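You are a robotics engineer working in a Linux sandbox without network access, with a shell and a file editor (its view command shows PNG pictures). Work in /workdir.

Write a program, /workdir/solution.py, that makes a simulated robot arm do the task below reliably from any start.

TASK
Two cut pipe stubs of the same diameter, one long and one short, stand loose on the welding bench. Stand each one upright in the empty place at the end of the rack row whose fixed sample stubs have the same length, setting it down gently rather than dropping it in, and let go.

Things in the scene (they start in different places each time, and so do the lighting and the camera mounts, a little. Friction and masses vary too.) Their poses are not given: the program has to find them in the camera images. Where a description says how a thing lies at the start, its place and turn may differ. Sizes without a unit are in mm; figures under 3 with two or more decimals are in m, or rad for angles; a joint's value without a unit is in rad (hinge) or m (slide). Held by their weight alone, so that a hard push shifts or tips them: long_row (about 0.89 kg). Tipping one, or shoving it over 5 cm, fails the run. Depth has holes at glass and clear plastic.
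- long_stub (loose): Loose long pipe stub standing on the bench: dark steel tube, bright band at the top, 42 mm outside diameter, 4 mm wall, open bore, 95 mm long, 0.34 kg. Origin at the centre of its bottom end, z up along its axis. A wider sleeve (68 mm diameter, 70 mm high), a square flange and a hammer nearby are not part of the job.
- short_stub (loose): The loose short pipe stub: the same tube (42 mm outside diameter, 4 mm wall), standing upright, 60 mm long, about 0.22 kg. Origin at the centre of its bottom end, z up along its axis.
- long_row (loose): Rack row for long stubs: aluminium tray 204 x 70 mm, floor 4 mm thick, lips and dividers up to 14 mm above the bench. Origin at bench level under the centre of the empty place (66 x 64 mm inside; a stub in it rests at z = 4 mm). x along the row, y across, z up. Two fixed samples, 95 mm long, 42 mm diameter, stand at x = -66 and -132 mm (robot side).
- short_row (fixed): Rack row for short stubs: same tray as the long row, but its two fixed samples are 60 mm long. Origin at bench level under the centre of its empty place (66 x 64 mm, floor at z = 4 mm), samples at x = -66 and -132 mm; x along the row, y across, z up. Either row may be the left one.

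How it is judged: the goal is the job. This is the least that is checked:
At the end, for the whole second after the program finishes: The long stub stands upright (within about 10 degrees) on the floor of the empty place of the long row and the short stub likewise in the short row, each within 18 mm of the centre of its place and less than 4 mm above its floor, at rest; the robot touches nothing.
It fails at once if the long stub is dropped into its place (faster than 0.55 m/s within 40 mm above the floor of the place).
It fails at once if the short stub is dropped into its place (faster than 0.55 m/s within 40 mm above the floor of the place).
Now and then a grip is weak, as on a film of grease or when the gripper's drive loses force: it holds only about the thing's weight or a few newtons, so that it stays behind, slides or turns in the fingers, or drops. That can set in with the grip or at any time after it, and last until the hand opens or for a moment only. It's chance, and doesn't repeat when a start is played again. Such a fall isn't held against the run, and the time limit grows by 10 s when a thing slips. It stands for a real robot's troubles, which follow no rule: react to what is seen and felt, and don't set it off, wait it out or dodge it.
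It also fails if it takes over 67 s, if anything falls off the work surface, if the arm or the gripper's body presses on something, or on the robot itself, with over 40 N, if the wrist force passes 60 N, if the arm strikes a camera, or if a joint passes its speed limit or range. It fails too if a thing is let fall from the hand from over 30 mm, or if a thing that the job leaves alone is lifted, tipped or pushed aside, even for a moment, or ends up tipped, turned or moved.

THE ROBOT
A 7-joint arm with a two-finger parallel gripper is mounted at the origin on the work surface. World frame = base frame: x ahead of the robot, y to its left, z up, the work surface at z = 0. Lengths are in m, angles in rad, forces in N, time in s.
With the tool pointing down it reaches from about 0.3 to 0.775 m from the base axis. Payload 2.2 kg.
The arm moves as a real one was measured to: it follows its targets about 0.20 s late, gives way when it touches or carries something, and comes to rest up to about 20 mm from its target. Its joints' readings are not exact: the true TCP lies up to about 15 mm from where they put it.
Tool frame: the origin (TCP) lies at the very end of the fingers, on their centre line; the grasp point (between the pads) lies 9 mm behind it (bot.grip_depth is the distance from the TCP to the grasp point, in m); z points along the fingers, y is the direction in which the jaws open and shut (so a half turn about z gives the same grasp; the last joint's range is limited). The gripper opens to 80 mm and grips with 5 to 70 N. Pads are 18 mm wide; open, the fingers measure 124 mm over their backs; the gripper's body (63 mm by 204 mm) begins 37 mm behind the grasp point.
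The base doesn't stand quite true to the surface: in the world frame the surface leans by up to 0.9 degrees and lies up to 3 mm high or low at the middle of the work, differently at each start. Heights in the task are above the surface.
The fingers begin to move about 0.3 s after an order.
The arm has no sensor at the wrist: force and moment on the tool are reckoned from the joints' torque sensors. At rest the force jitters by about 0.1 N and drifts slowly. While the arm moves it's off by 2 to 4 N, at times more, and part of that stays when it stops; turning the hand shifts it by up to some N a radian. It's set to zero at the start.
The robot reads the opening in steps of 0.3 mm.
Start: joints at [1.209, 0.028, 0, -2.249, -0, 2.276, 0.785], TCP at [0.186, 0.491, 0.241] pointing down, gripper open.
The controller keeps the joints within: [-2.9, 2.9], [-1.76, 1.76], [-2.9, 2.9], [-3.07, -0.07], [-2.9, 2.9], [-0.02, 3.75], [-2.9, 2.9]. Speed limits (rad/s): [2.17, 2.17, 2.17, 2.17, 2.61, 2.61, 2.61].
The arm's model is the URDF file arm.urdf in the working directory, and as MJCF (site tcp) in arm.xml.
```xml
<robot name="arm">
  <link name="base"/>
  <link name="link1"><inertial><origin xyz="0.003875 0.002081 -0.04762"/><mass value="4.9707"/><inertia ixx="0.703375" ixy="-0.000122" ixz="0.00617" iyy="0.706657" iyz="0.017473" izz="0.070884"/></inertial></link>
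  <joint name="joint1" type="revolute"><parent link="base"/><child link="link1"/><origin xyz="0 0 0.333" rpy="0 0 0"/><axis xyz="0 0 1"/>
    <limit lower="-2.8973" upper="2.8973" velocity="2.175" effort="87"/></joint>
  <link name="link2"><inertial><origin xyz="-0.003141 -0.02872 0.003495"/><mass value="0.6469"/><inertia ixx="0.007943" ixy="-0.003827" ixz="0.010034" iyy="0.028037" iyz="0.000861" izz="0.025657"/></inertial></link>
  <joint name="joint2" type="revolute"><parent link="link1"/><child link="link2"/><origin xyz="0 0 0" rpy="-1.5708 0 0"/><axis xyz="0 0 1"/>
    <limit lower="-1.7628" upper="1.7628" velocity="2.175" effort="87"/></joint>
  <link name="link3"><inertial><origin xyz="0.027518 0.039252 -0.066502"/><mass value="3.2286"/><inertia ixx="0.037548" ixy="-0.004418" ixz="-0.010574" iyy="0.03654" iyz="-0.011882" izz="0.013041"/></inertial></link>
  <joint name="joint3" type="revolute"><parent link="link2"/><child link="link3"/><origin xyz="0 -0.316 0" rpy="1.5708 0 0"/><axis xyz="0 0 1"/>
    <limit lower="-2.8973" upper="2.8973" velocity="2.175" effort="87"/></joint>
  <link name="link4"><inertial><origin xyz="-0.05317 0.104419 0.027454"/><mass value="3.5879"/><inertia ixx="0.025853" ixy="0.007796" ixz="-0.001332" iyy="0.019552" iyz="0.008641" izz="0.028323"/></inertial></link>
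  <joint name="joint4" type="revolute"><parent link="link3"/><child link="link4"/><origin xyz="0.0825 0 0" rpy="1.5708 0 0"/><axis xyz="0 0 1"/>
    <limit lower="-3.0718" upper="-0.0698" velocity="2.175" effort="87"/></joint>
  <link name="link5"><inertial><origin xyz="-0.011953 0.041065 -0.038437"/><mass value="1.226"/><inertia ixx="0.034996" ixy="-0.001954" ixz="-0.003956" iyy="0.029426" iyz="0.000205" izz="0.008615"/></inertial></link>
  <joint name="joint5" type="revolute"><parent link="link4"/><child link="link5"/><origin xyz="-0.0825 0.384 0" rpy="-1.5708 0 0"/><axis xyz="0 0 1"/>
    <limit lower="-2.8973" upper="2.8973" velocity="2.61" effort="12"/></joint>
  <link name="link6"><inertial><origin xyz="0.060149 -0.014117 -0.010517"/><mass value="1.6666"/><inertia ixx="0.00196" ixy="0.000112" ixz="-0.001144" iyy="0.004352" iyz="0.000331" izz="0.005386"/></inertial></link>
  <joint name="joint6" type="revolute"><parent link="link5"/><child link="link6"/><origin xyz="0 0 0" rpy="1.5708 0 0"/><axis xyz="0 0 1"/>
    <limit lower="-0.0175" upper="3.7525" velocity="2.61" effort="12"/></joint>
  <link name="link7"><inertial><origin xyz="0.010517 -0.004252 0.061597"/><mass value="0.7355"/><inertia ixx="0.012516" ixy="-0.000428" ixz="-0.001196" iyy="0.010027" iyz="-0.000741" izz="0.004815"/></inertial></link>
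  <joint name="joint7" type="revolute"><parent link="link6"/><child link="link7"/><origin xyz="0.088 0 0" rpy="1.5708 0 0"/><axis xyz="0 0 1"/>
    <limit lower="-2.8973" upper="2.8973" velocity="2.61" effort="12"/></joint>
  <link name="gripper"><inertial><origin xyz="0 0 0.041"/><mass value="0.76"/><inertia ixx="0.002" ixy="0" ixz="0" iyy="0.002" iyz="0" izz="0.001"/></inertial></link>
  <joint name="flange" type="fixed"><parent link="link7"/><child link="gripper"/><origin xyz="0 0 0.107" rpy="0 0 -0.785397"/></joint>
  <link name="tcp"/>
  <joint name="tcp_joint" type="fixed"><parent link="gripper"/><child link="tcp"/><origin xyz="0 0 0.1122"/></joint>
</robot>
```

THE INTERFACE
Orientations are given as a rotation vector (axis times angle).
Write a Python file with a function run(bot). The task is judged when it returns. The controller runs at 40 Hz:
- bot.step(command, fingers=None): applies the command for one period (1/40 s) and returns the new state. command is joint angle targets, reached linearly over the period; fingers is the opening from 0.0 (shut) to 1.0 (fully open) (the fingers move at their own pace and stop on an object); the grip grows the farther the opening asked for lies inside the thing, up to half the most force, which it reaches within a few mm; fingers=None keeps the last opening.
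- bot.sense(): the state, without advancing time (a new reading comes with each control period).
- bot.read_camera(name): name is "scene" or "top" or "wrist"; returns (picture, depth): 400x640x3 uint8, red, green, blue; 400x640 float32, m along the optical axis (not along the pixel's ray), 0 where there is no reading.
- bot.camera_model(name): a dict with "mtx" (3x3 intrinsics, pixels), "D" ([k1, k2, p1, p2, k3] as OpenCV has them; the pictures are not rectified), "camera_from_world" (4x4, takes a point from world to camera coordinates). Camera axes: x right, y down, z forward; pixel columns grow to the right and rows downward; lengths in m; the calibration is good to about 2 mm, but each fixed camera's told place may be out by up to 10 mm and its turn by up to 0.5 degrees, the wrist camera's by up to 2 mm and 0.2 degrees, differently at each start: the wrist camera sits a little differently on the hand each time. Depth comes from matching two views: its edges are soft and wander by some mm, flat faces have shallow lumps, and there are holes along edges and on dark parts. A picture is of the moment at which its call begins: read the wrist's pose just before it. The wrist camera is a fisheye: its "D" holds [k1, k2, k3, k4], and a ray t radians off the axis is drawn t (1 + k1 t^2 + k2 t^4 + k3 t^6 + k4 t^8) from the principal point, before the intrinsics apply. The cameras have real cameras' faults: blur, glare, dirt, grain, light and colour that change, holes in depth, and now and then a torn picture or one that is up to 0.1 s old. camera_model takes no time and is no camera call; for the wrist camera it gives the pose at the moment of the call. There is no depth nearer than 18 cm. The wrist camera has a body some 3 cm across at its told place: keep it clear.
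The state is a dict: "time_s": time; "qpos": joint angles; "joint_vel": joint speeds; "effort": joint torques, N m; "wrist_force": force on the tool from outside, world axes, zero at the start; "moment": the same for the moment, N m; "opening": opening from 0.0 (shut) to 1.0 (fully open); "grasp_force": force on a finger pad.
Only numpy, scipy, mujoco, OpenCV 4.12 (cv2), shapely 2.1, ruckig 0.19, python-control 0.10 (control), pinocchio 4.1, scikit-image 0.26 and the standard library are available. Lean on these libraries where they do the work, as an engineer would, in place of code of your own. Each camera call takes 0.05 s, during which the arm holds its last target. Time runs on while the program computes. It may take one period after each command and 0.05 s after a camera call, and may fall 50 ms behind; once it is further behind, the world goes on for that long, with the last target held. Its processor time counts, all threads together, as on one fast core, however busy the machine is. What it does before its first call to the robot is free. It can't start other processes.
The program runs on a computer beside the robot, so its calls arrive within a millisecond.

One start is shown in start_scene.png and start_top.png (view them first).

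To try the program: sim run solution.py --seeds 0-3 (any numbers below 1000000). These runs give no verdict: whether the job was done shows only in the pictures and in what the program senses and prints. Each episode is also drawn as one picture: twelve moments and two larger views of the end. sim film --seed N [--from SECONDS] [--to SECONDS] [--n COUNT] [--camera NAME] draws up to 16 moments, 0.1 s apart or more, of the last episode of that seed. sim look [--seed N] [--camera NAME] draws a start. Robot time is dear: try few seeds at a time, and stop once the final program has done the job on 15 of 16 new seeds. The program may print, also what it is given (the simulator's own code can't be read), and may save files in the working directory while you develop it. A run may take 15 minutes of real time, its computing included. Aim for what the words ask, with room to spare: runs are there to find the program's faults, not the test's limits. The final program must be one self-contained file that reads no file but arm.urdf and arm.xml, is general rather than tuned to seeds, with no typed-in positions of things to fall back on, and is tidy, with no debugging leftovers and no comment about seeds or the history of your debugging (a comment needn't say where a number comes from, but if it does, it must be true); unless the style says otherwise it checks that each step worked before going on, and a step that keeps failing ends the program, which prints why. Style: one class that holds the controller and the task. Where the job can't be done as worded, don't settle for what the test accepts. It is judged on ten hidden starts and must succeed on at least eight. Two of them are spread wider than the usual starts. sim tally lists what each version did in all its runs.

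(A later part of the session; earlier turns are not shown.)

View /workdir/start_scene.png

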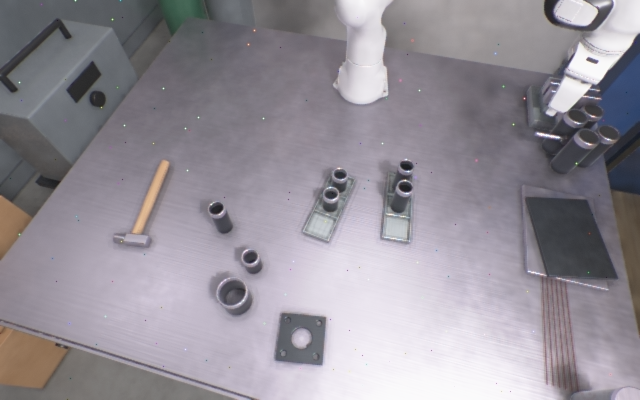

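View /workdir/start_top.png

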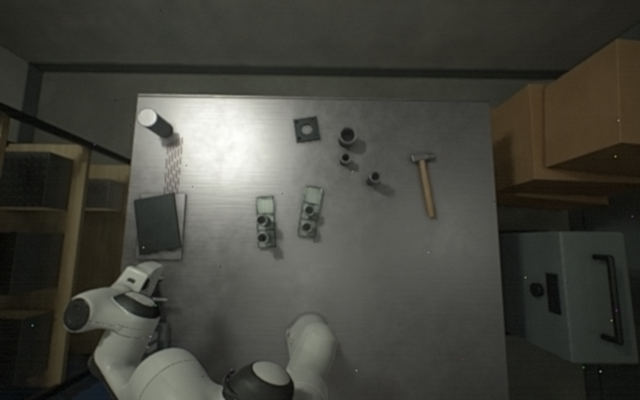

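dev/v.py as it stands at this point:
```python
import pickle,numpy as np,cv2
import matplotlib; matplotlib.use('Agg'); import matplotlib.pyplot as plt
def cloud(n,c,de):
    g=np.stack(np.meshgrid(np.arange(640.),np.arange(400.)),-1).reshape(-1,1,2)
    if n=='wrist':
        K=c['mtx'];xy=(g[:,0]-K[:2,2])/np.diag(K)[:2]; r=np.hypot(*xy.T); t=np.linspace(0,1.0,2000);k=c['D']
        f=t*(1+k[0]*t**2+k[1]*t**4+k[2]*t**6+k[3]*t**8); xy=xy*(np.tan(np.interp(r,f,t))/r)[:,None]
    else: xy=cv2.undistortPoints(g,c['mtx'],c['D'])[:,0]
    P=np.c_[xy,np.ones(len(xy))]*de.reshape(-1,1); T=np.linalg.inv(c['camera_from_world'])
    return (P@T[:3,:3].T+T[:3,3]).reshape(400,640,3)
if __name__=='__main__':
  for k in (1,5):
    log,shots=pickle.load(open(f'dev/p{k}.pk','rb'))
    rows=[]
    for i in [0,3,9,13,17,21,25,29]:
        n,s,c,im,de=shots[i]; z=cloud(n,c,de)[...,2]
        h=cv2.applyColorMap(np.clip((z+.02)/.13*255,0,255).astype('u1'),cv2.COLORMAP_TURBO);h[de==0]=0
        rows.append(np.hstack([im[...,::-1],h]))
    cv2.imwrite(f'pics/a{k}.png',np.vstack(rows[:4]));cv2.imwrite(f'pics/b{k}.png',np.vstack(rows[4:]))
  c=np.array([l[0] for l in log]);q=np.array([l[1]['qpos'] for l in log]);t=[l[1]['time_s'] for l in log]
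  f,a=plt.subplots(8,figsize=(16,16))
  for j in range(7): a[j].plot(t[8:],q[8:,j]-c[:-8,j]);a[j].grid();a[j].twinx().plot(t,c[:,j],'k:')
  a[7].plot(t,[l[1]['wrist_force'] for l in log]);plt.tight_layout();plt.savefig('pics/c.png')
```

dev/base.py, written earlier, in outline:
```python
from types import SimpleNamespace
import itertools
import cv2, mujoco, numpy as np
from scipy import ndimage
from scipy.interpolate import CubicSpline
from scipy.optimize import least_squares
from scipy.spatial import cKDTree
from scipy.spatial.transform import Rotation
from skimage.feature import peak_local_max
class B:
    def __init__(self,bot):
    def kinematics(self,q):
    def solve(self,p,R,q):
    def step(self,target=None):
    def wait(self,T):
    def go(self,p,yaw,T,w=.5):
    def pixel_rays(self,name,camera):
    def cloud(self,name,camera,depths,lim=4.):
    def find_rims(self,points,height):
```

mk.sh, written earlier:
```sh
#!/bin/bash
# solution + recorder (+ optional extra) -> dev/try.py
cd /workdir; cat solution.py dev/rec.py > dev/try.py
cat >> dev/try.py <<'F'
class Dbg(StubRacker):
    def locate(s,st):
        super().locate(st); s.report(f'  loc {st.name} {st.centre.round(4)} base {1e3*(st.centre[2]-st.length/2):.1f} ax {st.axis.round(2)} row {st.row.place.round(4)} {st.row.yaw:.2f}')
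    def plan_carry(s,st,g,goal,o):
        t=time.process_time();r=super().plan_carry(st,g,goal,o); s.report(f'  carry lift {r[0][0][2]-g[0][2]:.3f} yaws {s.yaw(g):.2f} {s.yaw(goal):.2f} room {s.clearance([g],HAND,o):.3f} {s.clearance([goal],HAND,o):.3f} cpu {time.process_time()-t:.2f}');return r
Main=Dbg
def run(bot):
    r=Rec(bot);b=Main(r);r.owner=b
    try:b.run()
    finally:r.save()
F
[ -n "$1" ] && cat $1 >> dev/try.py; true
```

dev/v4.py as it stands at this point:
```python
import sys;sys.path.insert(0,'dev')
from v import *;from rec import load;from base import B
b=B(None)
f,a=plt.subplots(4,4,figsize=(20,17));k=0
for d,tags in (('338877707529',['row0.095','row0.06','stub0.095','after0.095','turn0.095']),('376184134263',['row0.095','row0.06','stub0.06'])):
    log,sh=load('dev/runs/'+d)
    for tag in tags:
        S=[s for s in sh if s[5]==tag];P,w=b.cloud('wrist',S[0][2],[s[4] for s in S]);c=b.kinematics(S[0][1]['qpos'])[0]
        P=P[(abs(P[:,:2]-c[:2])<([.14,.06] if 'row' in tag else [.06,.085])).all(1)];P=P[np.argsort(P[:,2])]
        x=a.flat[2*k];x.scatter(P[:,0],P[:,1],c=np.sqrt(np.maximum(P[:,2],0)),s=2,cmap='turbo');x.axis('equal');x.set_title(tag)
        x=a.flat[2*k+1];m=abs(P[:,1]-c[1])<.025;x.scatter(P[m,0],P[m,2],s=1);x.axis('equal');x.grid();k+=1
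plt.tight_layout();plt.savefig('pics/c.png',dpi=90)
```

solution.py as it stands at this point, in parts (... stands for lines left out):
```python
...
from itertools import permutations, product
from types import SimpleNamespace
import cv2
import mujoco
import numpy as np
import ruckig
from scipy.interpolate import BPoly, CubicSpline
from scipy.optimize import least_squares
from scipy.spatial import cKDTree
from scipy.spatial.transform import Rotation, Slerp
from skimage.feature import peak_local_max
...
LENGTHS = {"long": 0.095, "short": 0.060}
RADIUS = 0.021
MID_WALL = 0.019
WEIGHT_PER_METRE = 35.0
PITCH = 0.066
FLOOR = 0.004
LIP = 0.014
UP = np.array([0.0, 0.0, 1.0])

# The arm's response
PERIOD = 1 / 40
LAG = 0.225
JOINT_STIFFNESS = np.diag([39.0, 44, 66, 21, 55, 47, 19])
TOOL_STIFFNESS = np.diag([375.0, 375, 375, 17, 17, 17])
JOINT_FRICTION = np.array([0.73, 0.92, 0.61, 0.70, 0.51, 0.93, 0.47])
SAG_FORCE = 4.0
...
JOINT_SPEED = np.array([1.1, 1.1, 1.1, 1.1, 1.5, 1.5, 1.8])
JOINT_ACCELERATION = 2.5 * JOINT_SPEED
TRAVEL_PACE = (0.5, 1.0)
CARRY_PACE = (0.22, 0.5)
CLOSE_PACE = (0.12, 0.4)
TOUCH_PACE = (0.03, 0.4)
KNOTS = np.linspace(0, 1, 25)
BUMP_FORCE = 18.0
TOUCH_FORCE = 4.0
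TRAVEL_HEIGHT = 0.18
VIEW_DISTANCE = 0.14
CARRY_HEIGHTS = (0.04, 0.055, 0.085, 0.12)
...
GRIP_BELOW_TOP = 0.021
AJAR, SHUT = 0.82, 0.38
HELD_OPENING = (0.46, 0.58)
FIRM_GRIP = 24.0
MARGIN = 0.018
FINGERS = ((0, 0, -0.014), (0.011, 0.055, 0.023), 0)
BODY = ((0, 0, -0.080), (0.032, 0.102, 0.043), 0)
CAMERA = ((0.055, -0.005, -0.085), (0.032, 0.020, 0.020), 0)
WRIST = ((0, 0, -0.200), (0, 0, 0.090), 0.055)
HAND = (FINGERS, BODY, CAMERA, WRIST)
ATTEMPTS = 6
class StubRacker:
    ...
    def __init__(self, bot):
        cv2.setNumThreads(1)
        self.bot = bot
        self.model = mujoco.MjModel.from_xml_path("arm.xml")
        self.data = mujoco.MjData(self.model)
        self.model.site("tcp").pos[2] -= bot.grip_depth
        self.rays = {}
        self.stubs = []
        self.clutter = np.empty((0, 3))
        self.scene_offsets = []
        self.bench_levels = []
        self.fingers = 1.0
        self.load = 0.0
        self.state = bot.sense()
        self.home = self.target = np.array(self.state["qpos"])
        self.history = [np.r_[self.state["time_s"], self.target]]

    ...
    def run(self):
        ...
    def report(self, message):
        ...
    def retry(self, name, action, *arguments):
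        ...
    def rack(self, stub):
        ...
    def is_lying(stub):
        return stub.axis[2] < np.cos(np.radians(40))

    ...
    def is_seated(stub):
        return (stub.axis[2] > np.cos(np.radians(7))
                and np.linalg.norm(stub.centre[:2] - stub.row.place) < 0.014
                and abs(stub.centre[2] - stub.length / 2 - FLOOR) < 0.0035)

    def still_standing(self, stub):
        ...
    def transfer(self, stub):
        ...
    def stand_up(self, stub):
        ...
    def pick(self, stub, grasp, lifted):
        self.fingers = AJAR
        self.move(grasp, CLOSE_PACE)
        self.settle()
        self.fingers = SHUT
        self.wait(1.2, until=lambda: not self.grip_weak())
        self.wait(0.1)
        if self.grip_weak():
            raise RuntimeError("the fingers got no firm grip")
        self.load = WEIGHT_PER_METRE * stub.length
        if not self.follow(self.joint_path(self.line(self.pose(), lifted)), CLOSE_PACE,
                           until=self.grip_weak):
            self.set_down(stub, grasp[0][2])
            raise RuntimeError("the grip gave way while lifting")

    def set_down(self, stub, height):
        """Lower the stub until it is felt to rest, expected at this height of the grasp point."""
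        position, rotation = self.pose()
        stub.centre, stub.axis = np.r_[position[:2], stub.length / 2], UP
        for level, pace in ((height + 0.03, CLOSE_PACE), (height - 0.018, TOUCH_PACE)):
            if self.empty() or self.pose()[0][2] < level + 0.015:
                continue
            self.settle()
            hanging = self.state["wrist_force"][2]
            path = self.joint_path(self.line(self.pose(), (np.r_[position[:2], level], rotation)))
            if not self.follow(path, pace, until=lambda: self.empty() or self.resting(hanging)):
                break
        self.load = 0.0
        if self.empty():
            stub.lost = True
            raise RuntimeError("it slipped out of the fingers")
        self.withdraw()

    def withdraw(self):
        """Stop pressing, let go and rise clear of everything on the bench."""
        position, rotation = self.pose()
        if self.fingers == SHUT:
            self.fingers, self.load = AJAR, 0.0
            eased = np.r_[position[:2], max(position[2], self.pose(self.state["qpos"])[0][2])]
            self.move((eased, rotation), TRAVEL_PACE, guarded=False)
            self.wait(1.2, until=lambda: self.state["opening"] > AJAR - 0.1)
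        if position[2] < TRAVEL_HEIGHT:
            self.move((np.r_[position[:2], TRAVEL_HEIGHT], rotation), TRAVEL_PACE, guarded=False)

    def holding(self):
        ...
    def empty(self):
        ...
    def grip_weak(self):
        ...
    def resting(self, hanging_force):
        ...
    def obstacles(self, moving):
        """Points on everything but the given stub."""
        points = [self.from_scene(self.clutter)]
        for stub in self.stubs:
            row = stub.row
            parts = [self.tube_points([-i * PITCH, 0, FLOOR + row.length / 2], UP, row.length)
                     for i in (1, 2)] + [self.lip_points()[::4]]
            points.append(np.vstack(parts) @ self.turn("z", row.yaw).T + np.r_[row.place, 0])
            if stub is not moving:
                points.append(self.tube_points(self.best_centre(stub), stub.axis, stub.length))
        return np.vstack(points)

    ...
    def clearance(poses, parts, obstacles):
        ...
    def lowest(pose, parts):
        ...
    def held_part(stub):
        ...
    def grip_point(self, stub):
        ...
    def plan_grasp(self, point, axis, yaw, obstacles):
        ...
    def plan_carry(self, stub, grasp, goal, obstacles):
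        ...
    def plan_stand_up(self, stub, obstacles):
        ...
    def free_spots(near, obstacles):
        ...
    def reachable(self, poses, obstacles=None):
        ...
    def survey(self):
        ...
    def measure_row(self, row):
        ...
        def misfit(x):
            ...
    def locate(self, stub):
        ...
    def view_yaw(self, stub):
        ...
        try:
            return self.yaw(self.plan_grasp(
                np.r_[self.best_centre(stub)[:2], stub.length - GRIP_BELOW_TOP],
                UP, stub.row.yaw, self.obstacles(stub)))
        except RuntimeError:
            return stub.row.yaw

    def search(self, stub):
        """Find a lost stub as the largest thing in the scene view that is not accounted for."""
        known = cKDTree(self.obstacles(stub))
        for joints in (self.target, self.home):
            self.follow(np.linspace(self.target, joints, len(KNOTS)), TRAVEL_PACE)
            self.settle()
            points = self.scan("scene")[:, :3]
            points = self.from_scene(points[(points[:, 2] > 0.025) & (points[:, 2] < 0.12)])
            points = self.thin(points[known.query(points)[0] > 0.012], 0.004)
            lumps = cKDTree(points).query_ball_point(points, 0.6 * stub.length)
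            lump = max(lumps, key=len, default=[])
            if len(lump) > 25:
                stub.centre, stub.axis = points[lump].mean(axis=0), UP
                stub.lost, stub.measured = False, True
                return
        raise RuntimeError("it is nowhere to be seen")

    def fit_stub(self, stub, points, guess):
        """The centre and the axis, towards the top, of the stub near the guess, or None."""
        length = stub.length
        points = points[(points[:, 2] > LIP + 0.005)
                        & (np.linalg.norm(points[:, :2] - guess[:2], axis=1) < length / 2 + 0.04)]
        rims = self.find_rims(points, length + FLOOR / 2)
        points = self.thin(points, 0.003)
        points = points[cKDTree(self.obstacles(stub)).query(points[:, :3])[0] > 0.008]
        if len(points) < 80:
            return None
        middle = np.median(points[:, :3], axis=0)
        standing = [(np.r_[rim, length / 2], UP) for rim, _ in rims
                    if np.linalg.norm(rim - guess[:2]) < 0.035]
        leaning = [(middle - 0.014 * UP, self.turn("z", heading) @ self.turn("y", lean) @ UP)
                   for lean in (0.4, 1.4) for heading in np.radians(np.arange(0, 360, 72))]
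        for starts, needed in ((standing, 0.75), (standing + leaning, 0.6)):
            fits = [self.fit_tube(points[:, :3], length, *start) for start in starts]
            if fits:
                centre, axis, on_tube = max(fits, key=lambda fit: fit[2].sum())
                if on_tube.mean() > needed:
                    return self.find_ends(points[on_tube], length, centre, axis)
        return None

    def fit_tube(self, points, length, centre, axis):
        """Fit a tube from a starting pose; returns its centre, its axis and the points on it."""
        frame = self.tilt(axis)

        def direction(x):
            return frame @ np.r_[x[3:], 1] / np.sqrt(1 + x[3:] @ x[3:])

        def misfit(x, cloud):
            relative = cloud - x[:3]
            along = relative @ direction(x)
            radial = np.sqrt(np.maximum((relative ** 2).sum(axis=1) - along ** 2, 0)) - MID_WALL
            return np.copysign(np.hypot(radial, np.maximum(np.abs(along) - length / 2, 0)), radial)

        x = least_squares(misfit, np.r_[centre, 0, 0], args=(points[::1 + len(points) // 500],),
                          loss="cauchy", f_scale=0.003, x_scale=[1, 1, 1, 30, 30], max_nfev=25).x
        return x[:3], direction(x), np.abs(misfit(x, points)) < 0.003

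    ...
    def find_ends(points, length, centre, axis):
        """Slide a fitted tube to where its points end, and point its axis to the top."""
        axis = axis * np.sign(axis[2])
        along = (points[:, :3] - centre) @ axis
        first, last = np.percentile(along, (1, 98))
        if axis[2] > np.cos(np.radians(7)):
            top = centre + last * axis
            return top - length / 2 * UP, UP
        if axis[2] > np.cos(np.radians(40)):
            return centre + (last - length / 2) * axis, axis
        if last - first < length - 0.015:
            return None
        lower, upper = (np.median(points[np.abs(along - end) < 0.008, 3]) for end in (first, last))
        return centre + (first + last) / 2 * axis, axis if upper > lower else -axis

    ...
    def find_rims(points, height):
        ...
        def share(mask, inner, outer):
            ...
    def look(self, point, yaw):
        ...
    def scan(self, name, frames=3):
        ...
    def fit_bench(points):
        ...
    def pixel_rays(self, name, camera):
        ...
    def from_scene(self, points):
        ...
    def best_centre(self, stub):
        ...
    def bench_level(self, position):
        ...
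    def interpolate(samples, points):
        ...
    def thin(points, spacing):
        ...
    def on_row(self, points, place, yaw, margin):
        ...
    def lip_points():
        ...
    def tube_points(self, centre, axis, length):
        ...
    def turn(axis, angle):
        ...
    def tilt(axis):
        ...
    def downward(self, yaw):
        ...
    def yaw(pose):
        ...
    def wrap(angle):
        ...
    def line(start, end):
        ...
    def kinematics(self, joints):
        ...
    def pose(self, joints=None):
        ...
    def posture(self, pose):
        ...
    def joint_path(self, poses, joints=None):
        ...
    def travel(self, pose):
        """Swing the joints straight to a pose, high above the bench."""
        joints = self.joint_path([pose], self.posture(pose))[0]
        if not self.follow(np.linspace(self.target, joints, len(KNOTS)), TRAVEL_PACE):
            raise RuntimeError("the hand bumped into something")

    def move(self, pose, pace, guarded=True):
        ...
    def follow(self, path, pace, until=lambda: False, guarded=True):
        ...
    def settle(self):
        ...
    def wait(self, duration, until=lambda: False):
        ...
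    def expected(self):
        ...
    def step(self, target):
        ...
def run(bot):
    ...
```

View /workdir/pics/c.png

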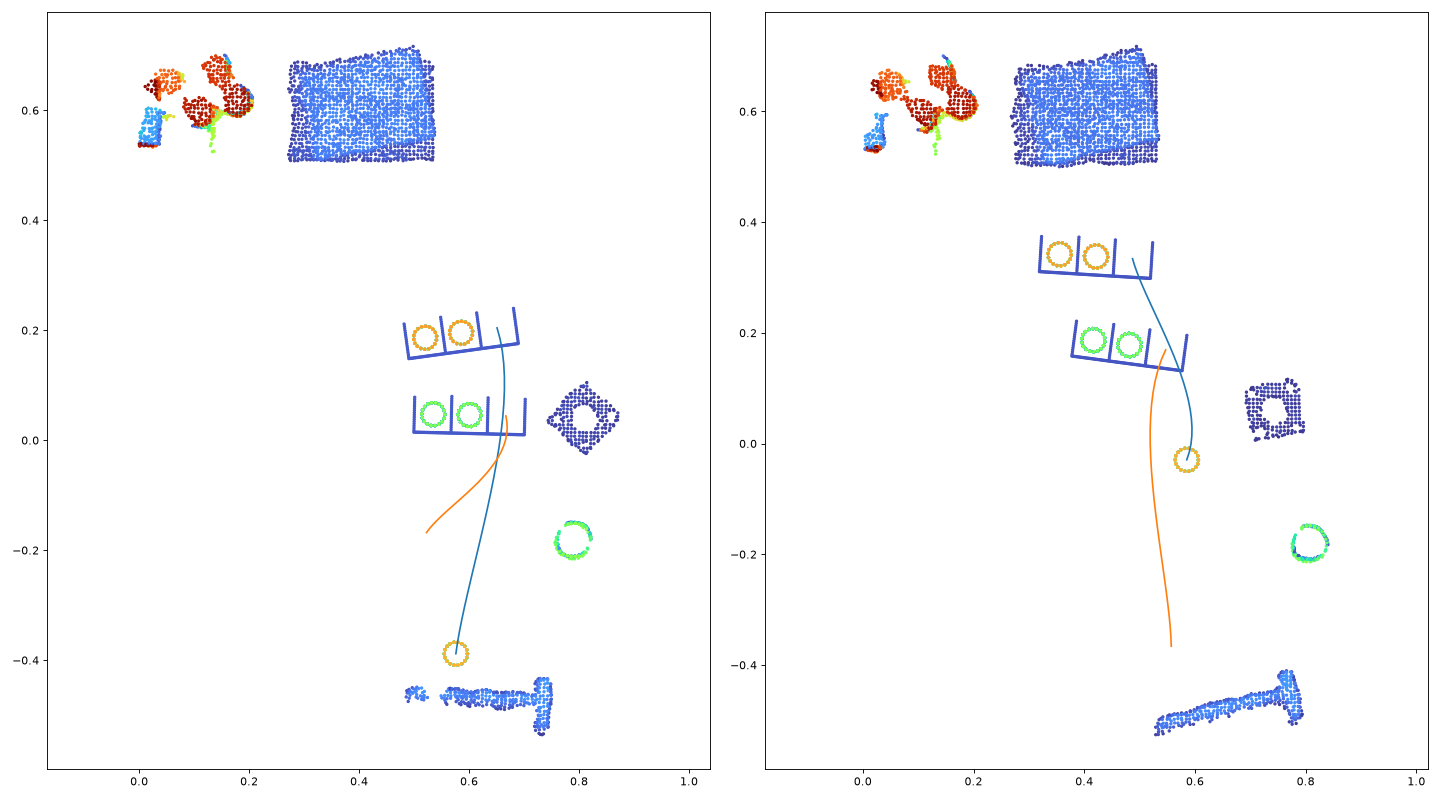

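```bash
cd /workdir; python - <<'E'
s=open('solution.py').read()
s=s.replace("[self.lip_points()[::4]]","[self.thin(self.lip_points(), 0.005)]")
s=s.replace("""        first, last = np.percentile(along, (1, 98))
        if axis[2] > np.cos(np.radians(7)):
            top = centre + last * axis
""","""        first, last = np.percentile(along, (1.5, 98.5))
        top = centre + np.median(along[along > last - 0.002]) * axis
        if axis[2] > UPRIGHT:
""")
s=s.replace("""        if axis[2] > np.cos(np.radians(40)):
            return centre + (last - length / 2) * axis, axis""","""        if axis[2] > LEANING:
            return top - length / 2 * axis, axis""")
s=s.replace("np.cos(np.radians(40))","LEANING").replace("np.cos(np.radians(7))","UPRIGHT")
s=s.replace("UP = np.array([0.0, 0.0, 1.0])\n","UP = np.array([0.0, 0.0, 1.0])\nUPRIGHT, LEANING = np.cos(np.radians([7, 40]))\n")
open('solution.py','w').write(s)
E
dev/mk.sh; sim run dev/try.py --seeds 0-2
```

```text
seed 0: ran (31.96 s, 0.58 s of it while the program computed)
  peaks (forces smoothed over 0.04 s; joint_speed as a share of its limit): {'wrist_N': 10.78, 'joint_speed': 0.44}
  printed:
      5.7 s    loc long [6.099e-01 2.000e-04 4.840e-02] base 0.9 ax [0. 0. 1.] row [0.5818 0.1162] -0.14
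      5.7 s    carry lift 0.040 yaws -0.14 -0.14 room 0.018 0.018 cpu 0.02
     15.5 s    loc long [0.5827 0.115  0.0518] base 4.3 ax [0. 0. 1.] row [0.5814 0.1175] -0.14
     15.5 s  long stub stands 2.9 mm from the centre of its place
     17.8 s    loc short [ 0.4706 -0.2986  0.0308] base 0.8 ax [0. 0. 1.] row [0.5956 0.3246] 0.07
     17.8 s    carry lift 0.040 yaws 0.07 0.07 room 0.018 0.018 cpu 0.10
     30.2 s    loc short [0.599  0.3239 0.0351] base 5.1 ax [0. 0. 1.] row [0.5954 0.3244] 0.07
     30.2 s  short stub stands 3.7 mm from the centre of its place
     30.2 s  done: both stubs stand in their places
    REC dev/runs/977333506418
seed 1: ran (33.31 s, 0.61 s of it while the program computed)
  peaks (forces smoothed over 0.04 s; joint_speed as a share of its limit): {'wrist_N': 9.49, 'joint_speed': 0.36}
  printed:
      6.6 s    loc long [ 0.5746 -0.3896  0.0465] base -1.0 ax [0. 0. 1.] row [0.6511 0.2039] 0.14
      6.6 s    carry lift 0.041 yaws 0.14 0.14 room 0.018 0.018 cpu 0.02
     18.9 s    loc long [0.6539 0.2051 0.0517] base 4.2 ax [0. 0. 1.] row [0.6513 0.2045] 0.14
     18.9 s  long stub stands 2.7 mm from the centre of its place
     21.1 s    loc short [ 0.5222 -0.1695  0.0299] base -0.1 ax [0. 0. 1.] row [0.667  0.0435] -0.03
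     21.1 s    carry lift 0.040 yaws -0.03 -0.03 room 0.018 0.018 cpu 0.02
     31.5 s    loc short [0.6679 0.0435 0.0343] base 4.3 ax [0. 0. 1.] row [0.6668 0.0445] -0.02
     31.5 s  short stub stands 1.5 mm from the centre of its place
     31.5 s  done: both stubs stand in their places
    REC dev/runs/975752553798
seed 2: ran (33.62 s, 0.59 s of it while the program computed)
  peaks (forces smoothed over 0.04 s; joint_speed as a share of its limit): {'wrist_N': 11.6, 'joint_speed': 0.37}
  printed:
      6.8 s    loc long [ 0.5409 -0.2745  0.0467] base -0.8 ax [0. 0. 1.] row [0.6311 0.0625] -0.12
      6.8 s    carry lift 0.041 yaws -0.12 -0.12 room 0.018 0.018 cpu 0.01
     17.9 s    loc long [0.6331 0.0608 0.0515] base 4.0 ax [0. 0. 1.] row [0.6314 0.0617] -0.12
     17.9 s  long stub stands 1.9 mm from the centre of its place
     20.1 s    loc short [ 0.4934 -0.2043  0.0298] base -0.2 ax [0. 0. 1.] row [0.659  0.2599] -0.13
     20.1 s    carry lift 0.040 yaws -0.13 -0.13 room 0.018 0.018 cpu 0.10
     31.9 s    loc short [0.6604 0.2583 0.0339] base 3.9 ax [0. 0. 1.] row [0.6588 0.26  ] -0.13
     31.9 s  short stub stands 2.3 mm from the centre of its place
     31.9 s  done: both stubs stand in their places
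    REC dev/runs/977460093249
seed 0 drawn, picture: /workdir/pics/film_7_0.png
seed 1 drawn, picture: /workdir/pics/film_7_1.png
seed 2 drawn, picture: /workdir/pics/film_7_2.png
3 run
```

```bash
cd /workdir; cat > dev/pl.py <<'E'
import sys;sys.path.insert(0,'dev')
from v import *;from base import B
b=B(None);n=len(sys.argv)-1
f,a=plt.subplots(4*n,figsize=(18,8*n))
for k,d in enumerate(sys.argv[1:]):
    log=pickle.load(open(f'dev/runs/{d}/log.pk','rb'))
    t=np.array([l[1]['time_s'] for l in log]);P=np.array([b.kinematics(l[1]['qpos'])[0] for l in log]);R=np.array([b.kinematics(l[3])[0] for l in log])
    a[4*k].plot(t,1e3*(P-np.array([np.interp(t-.225,t,r) for r in R.T]).T));a[4*k].set_ylim(-10,10);a[4*k+1].plot(t,P[:,2],t,R[:,2]);a[4*k+2].plot(t,[l[1]['wrist_force'] for l in log]);a[4*k+3].plot(t,[[l[1]['opening']*80,l[1]['grasp_force'],l[2]*80] for l in log])
for x in a:x.grid()
plt.tight_layout();plt.savefig('pics/c.png',dpi=90)
E
python dev/pl.py 977460093249
```

View /workdir/pics/film_7_2.png

View /workdir/pics/c.png

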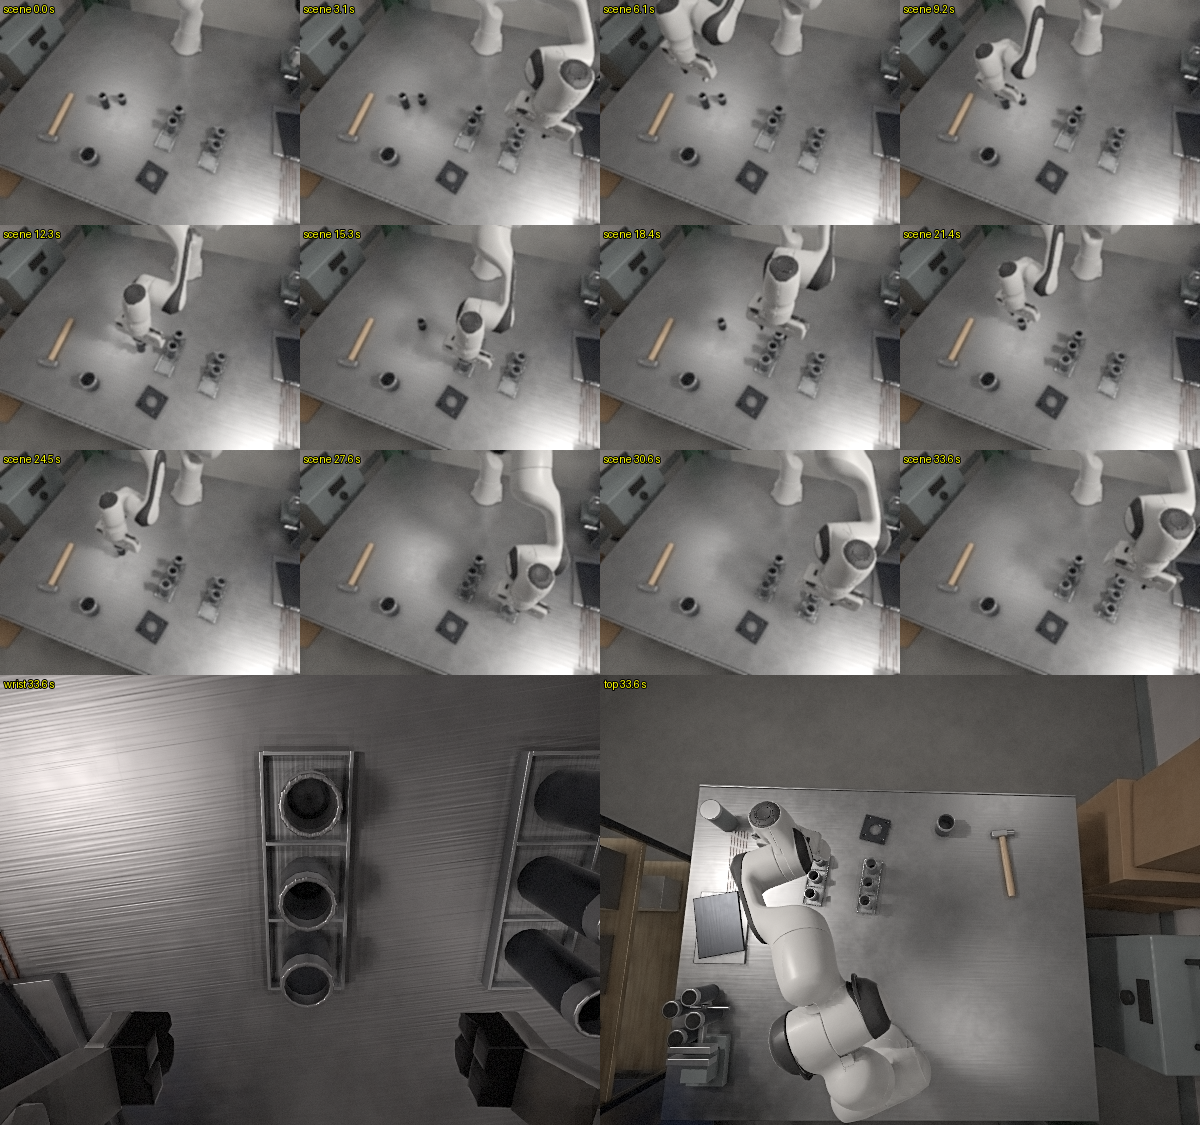

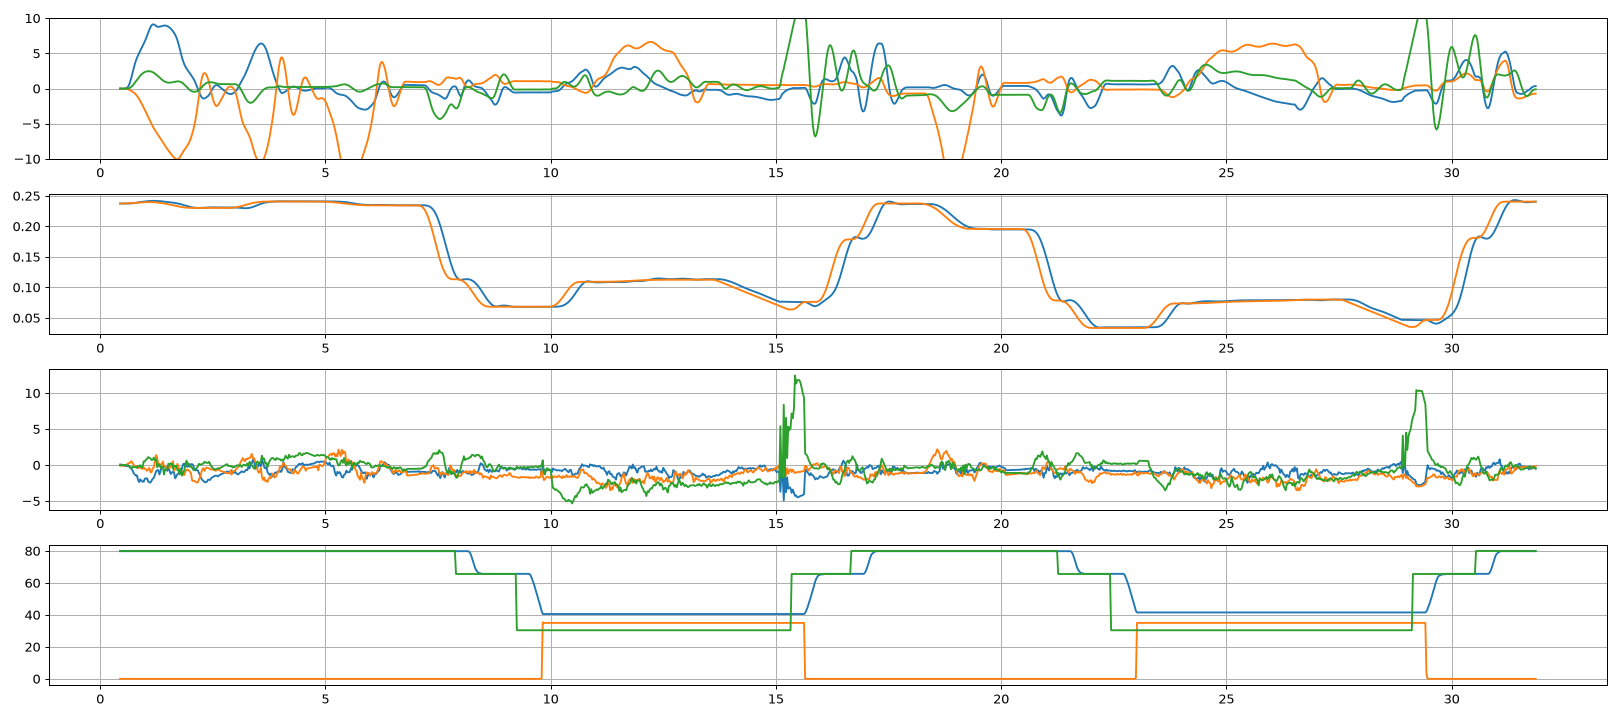

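```bash
cd /workdir; python - <<'E'
s=open('solution.py').read()
def rep(a,b):
    global s
    assert s.count(a)==1,a
    s=s.replace(a,b)
rep("""            self.fingers, self.load = AJAR, 0.0
            eased = np.r_[position[:2], max(position[2], self.pose(self.state["qpos"])[0][2])]
            self.move((eased, rotation), TRAVEL_PACE, guarded=False)
""","""            eased = np.r_[position[:2], max(position[2], self.pose(self.state["qpos"])[0][2])]
            self.move((eased, rotation), TRAVEL_PACE, guarded=False)
            self.fingers, self.load = AJAR, 0.0
""")
rep("""        self.load = 0.0
        if self.empty():""","""        if self.empty():""")
rep("""        if not self.follow(self.joint_path(self.line(self.pose(), lifted)), CLOSE_PACE,
                           until=self.grip_weak):
            self.set_down(stub, grasp[0][2])
            raise RuntimeError("the grip gave way while lifting")
""","""        path = self.joint_path(self.line(self.pose(), lifted))
        risen = self.follow(path, CLOSE_PACE, until=self.grip_weak)
        self.wait(LAG, until=self.grip_weak)
        if self.grip_weak() or not risen:
            self.set_down(stub, grasp[0][2])
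            raise RuntimeError("it did not come up freely and firmly held")
""")
a=s.index("    def search(");b=s.index("    def fit_stub(")
s=s[:a]+'''    def search(self, stub):
        """Find a lost stub: by the scene camera, from above, then with the arm out of the way."""
        centre = self.find_stray(stub, self.from_scene(self.scan("scene")))
        if centre is None:
            centre = self.find_stray(stub, self.look(np.r_[stub.centre[:2], 0.13], stub.row.yaw))
        if centre is None:
            self.swing(self.home)
            self.settle()
            centre = self.find_stray(stub, self.from_scene(self.scan("scene")))
        if centre is None:
            raise RuntimeError("it is nowhere to be seen within reach")
        stub.centre, stub.axis, stub.lost, stub.measured = centre, UP, False, True

    def find_stray(self, stub, points):
        """The middle of the largest stub-high lump that is not accounted for, or None."""
        known = self.obstacles(stub)
        points = self.thin(points[(points[:, 2] > 0.025) & (points[:, 2] < 0.12), :3], 0.004)
        tall = cKDTree(known[known[:, 2] > 0.12, :2])
        points = points[(cKDTree(known).query(points)[0] > 0.012)
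                        & (tall.query(points[:, :2])[0] > 0.12)
                        & (np.hypot(points[:, 0], points[:, 1]) < 0.82)]
        lump = max(cKDTree(points).query_ball_point(points, 0.6 * stub.length), key=len, default=[])
        return points[lump].mean(axis=0) if len(lump) > 35 else None

'''+s[b:]
rep("""        middle = np.median(points[:, :3], axis=0)
""","""        distance = np.linalg.norm(points[:, :2] - guess[:2], axis=1)
        middle = points[distance <= np.median(distance), :3].mean(axis=0)
""")
rep("""        for starts, needed in ((standing, 0.75), (standing + leaning, 0.6)):
            fits = [self.fit_tube(points[:, :3], length, *start) for start in starts]
            if fits:
                centre, axis, on_tube = max(fits, key=lambda fit: fit[2].sum())
                if on_tube.mean() > needed:
""","""        for starts, share in ((standing, 0.8), (standing + leaning, 0.7)):
            fits = [self.fit_tube(points[:, :3], length, *start) for start in starts]
            if fits:
                centre, axis, misfit = min(fits, key=lambda fit: np.minimum(fit[2], 0.004).sum())
                on_tube = misfit < 0.003
                if on_tube.sum() > max(80, share * np.sum(misfit < 0.018)):
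""")
rep("returns its centre, its axis and the points on it.","returns its centre, its axis and each point's misfit.")
rep("np.abs(misfit(x, points)) < 0.003","np.abs(misfit(x, points))")
rep("""        joints = self.joint_path([pose], self.posture(pose))[0]
""","""        self.swing(self.joint_path([pose], self.posture(pose))[0])

    def swing(self, joints):
""")
open('solution.py','w').write(s)
E
cat > dev/tip.py <<'E'
class Tip(Dbg):
    done=False
    def fit_tube(s,p,*a):
        r=super().fit_tube(p,*a);s.q=getattr(s,'q',[])+[(int((r[2]<.003).sum()),int((r[2]<.018).sum()))];return r
    def find_ends(s,p,L,c,ax):
        al=(p[:,:3]-c)@ax;f,l=np.percentile(al,(1.5,98.5));print('   fit',max(s.q),round(l-f,3),[float(np.median(p[abs(al-e)<.008,3]).round(1)) for e in (f,l)]);s.q=[]
        return super().find_ends(p,L,c,ax)
    def rack(s,st):
        rng=np.random.default_rng(int(s.stubs[0].row.place[1]*50)+int(s.stubs[0].row.place[0]*50)*77+1000)
        which=rng.integers(2)
        if not s.done and st is s.stubs[which]:
            s.done=True;c=s.best_centre(st);o=s.obstacles(st)
            for a in rng.uniform(0,6.28,50):
                u=np.r_[np.cos(a),np.sin(a),0];R=s.downward((a+np.pi/2)%np.pi-np.pi/2);p=np.r_[c[:2],st.length+.002]
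                if s.clearance([(p+k*u,R) for k in(-.045,0,.04)],HAND,o)>.015 and cKDTree(o[:,:2]).query((c+.08*u)[:2])[0]>.07:break
            s.fingers=0.05;s.travel((np.r_[(p-.045*u)[:2],.16],R));s.move((p-.045*u,R),TRAVEL_PACE);s.move((p+.03*u,R),(.1 if which==0 else .3,2),guarded=False);s.withdraw();st.lost=True
            s.report(f'tipped {st.name} {a:.2f}')
        super().rack(st)
Main=Tip
E
dev/mk.sh dev/tip.py; sim run dev/try.py --seeds 3-6
```

```text
seed 3: ran (38.39 s, 0.54 s of it while the program computed)
  peaks (forces smoothed over 0.04 s; joint_speed as a share of its limit): {'wrist_N': 8.11, 'joint_speed': 0.48}
  printed:
       fit (484, 490) 0.074 [75.7, 154.9]
      6.1 s    loc long [ 0.4957 -0.168   0.0465] base -1.0 ax [0. 0. 1.] row [0.6111 0.3325] 0.03
      6.1 s    carry lift 0.041 yaws 0.03 0.03 room 0.018 0.018 cpu 0.04
       fit (151, 151) 0.067 [152.7, 226.2]
     18.4 s    loc long [0.6135 0.3322 0.0513] base 3.8 ax [0. 0. 1.] row [0.6109 0.3325] 0.03
     18.4 s  long stub stands 2.6 mm from the centre of its place
     23.3 s  tipped short 2.36
       fit (378, 378) 0.04 [63.8, 163.4]
     24.8 s    loc short [ 0.5631 -0.284   0.0298] base -0.2 ax [0. 0. 1.] row [0.6101 0.1422] -0.10
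     24.8 s    carry lift 0.040 yaws -0.10 -0.10 room 0.018 0.018 cpu 0.02
       fit (149, 149) 0.043 [143.2, 219.4]
     36.6 s    loc short [0.6119 0.1409 0.0341] base 4.1 ax [0. 0. 1.] row [0.6098 0.1434] -0.10
     36.6 s  short stub stands 3.2 mm from the centre of its place
     36.6 s  done: both stubs stand in their places
    REC dev/runs/521261991576
seed 4: ran (53.32 s, 0.74 s of it while the program computed)
  peaks (forces smoothed over 0.04 s; joint_speed as a share of its limit): {'wrist_N': 7.56, 'joint_speed': 0.64}
  printed:
      8.3 s  tipped long 5.11
       fit (419, 419) 0.073 [143.2, 251.9]
     10.0 s    loc long [ 0.6038 -0.3621  0.0464] base -1.1 ax [0. 0. 1.] row [0.707  0.0344] -0.12
     10.0 s    carry lift 0.041 yaws -0.12 -0.12 room 0.018 0.018 cpu 0.02
     16.1 s  long stub: it did not come up freely and firmly held
       fit (372, 372) 0.074 [144.9, 266.6]
     17.2 s    loc long [ 0.6035 -0.3629  0.0468] base -0.7 ax [0. 0. 1.] row [0.707  0.0344] -0.12
     17.2 s    carry lift 0.041 yaws -0.12 -0.12 room 0.018 0.018 cpu 0.02
     21.1 s  long stub: it slipped out of the fingers
       fit (373, 373) 0.073 [142.0, 256.3]
     23.8 s    loc long [ 0.6042 -0.3629  0.0465] base -1.0 ax [0. 0. 1.] row [0.707  0.0344] -0.12
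     23.8 s    carry lift 0.041 yaws -0.12 -0.12 room 0.018 0.018 cpu 0.01
       fit (132, 132) 0.009 [265.3, 266.3]
     35.9 s    loc long [0.708  0.0331 0.0519] base 4.4 ax [0. 0. 1.] row [0.7071 0.0356] -0.12
     35.9 s  long stub stands 2.6 mm from the centre of its place
       fit (354, 356) 0.04 [137.2, 323.6]
     37.7 s    loc short [ 0.51   -0.1668  0.0304] base 0.4 ax [0. 0. 1.] row [0.6805 0.2111] -0.10
     37.7 s    carry lift 0.085 yaws -0.10 -0.10 room 0.018 0.018 cpu 0.19
       fit (121, 121) 0.005 [387.6, 387.2]
     51.6 s    loc short [0.6828 0.2099 0.0341] base 4.1 ax [0. 0. 1.] row [0.6802 0.2115] -0.09
     51.6 s  short stub stands 3.0 mm from the centre of its place
     51.6 s  done: both stubs stand in their places
    REC dev/runs/564314590810
seed 5: ran (37.74 s, 0.49 s of it while the program computed)
  peaks (forces smoothed over 0.04 s; joint_speed as a share of its limit): {'wrist_N': 7.56, 'joint_speed': 0.4}
  printed:
      7.8 s  tipped long 2.53
       fit (619, 619) 0.074 [9.9, 26.4]
      9.2 s    loc long [ 5.399e-01 -2.000e-04  4.690e-02] base -0.6 ax [0. 0. 1.] row [0.4872 0.3342] -0.06
      9.2 s    carry lift 0.041 yaws -0.06 -0.06 room 0.018 0.018 cpu 0.04
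       fit (151, 151) 0.015 [26.1, 36.2]
     20.6 s    loc long [0.4879 0.3336 0.0515] base 4.0 ax [0. 0. 1.] row [0.4873 0.3338] -0.06
     20.6 s  long stub stands 0.6 mm from the centre of its place
       fit (350, 357) 0.04 [6.7, 35.4]
     23.6 s    loc short [ 0.5569 -0.3673  0.0299] base -0.1 ax [0. 0. 1.] row [0.5475 0.1683] -0.14
     23.6 s    carry lift 0.040 yaws -0.14 -0.14 room 0.018 0.018 cpu 0.02
       fit (125, 125) 0.006 [46.0, 46.0]
     36.0 s    loc short [0.5493 0.166  0.0343] base 4.3 ax [0. 0. 1.] row [0.5473 0.169 ] -0.13
     36.0 s  short stub stands 3.7 mm from the centre of its place
     36.0 s  done: both stubs stand in their places
    REC dev/runs/523890625366
seed 6: ran (38.37 s, 0.47 s of it while the program computed)
  peaks (forces smoothed over 0.04 s; joint_speed as a share of its limit): {'wrist_N': 8.56, 'joint_speed': 0.45}
  printed:
      8.5 s  tipped long 0.48
       fit (457, 457) 0.074 [217.1, 308.3]
      9.9 s    loc long [ 0.6434 -0.2702  0.0468] base -0.7 ax [0. 0. 1.] row [0.5051 0.1928] -0.03
      9.9 s    carry lift 0.041 yaws -0.03 -0.03 room 0.018 0.018 cpu 0.02
       fit (153, 153) 0.03 [242.5, 332.8]
     22.1 s    loc long [0.5074 0.191  0.0521] base 4.6 ax [0. 0. 1.] row [0.5053 0.1923] -0.03
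     22.1 s  long stub stands 2.4 mm from the centre of its place
       fit (302, 304) 0.041 [306.1, 378.9]
     24.2 s    loc short [ 0.5337 -0.1542  0.0298] base -0.2 ax [0. 0. 1.] row [0.5416 0.3849] -0.05
     24.2 s    carry lift 0.040 yaws -0.05 -0.05 room 0.018 0.018 cpu 0.01
       fit (125, 125) 0.008 [289.3, 289.3]
     36.6 s    loc short [0.5439 0.3838 0.034 ] base 4.0 ax [0. 0. 1.] row [0.5413 0.385 ] -0.05
     36.6 s  short stub stands 2.8 mm from the centre of its place
     36.6 s  done: both stubs stand in their places
    REC dev/runs/523077503605
seed 3 drawn, picture: /workdir/pics/film_11_3.png
seed 4 drawn, picture: /workdir/pics/film_11_4.png
seed 5 drawn, picture: /workdir/pics/film_11_5.png
seed 6 drawn, picture: /workdir/pics/film_11_6.png
4 run
```

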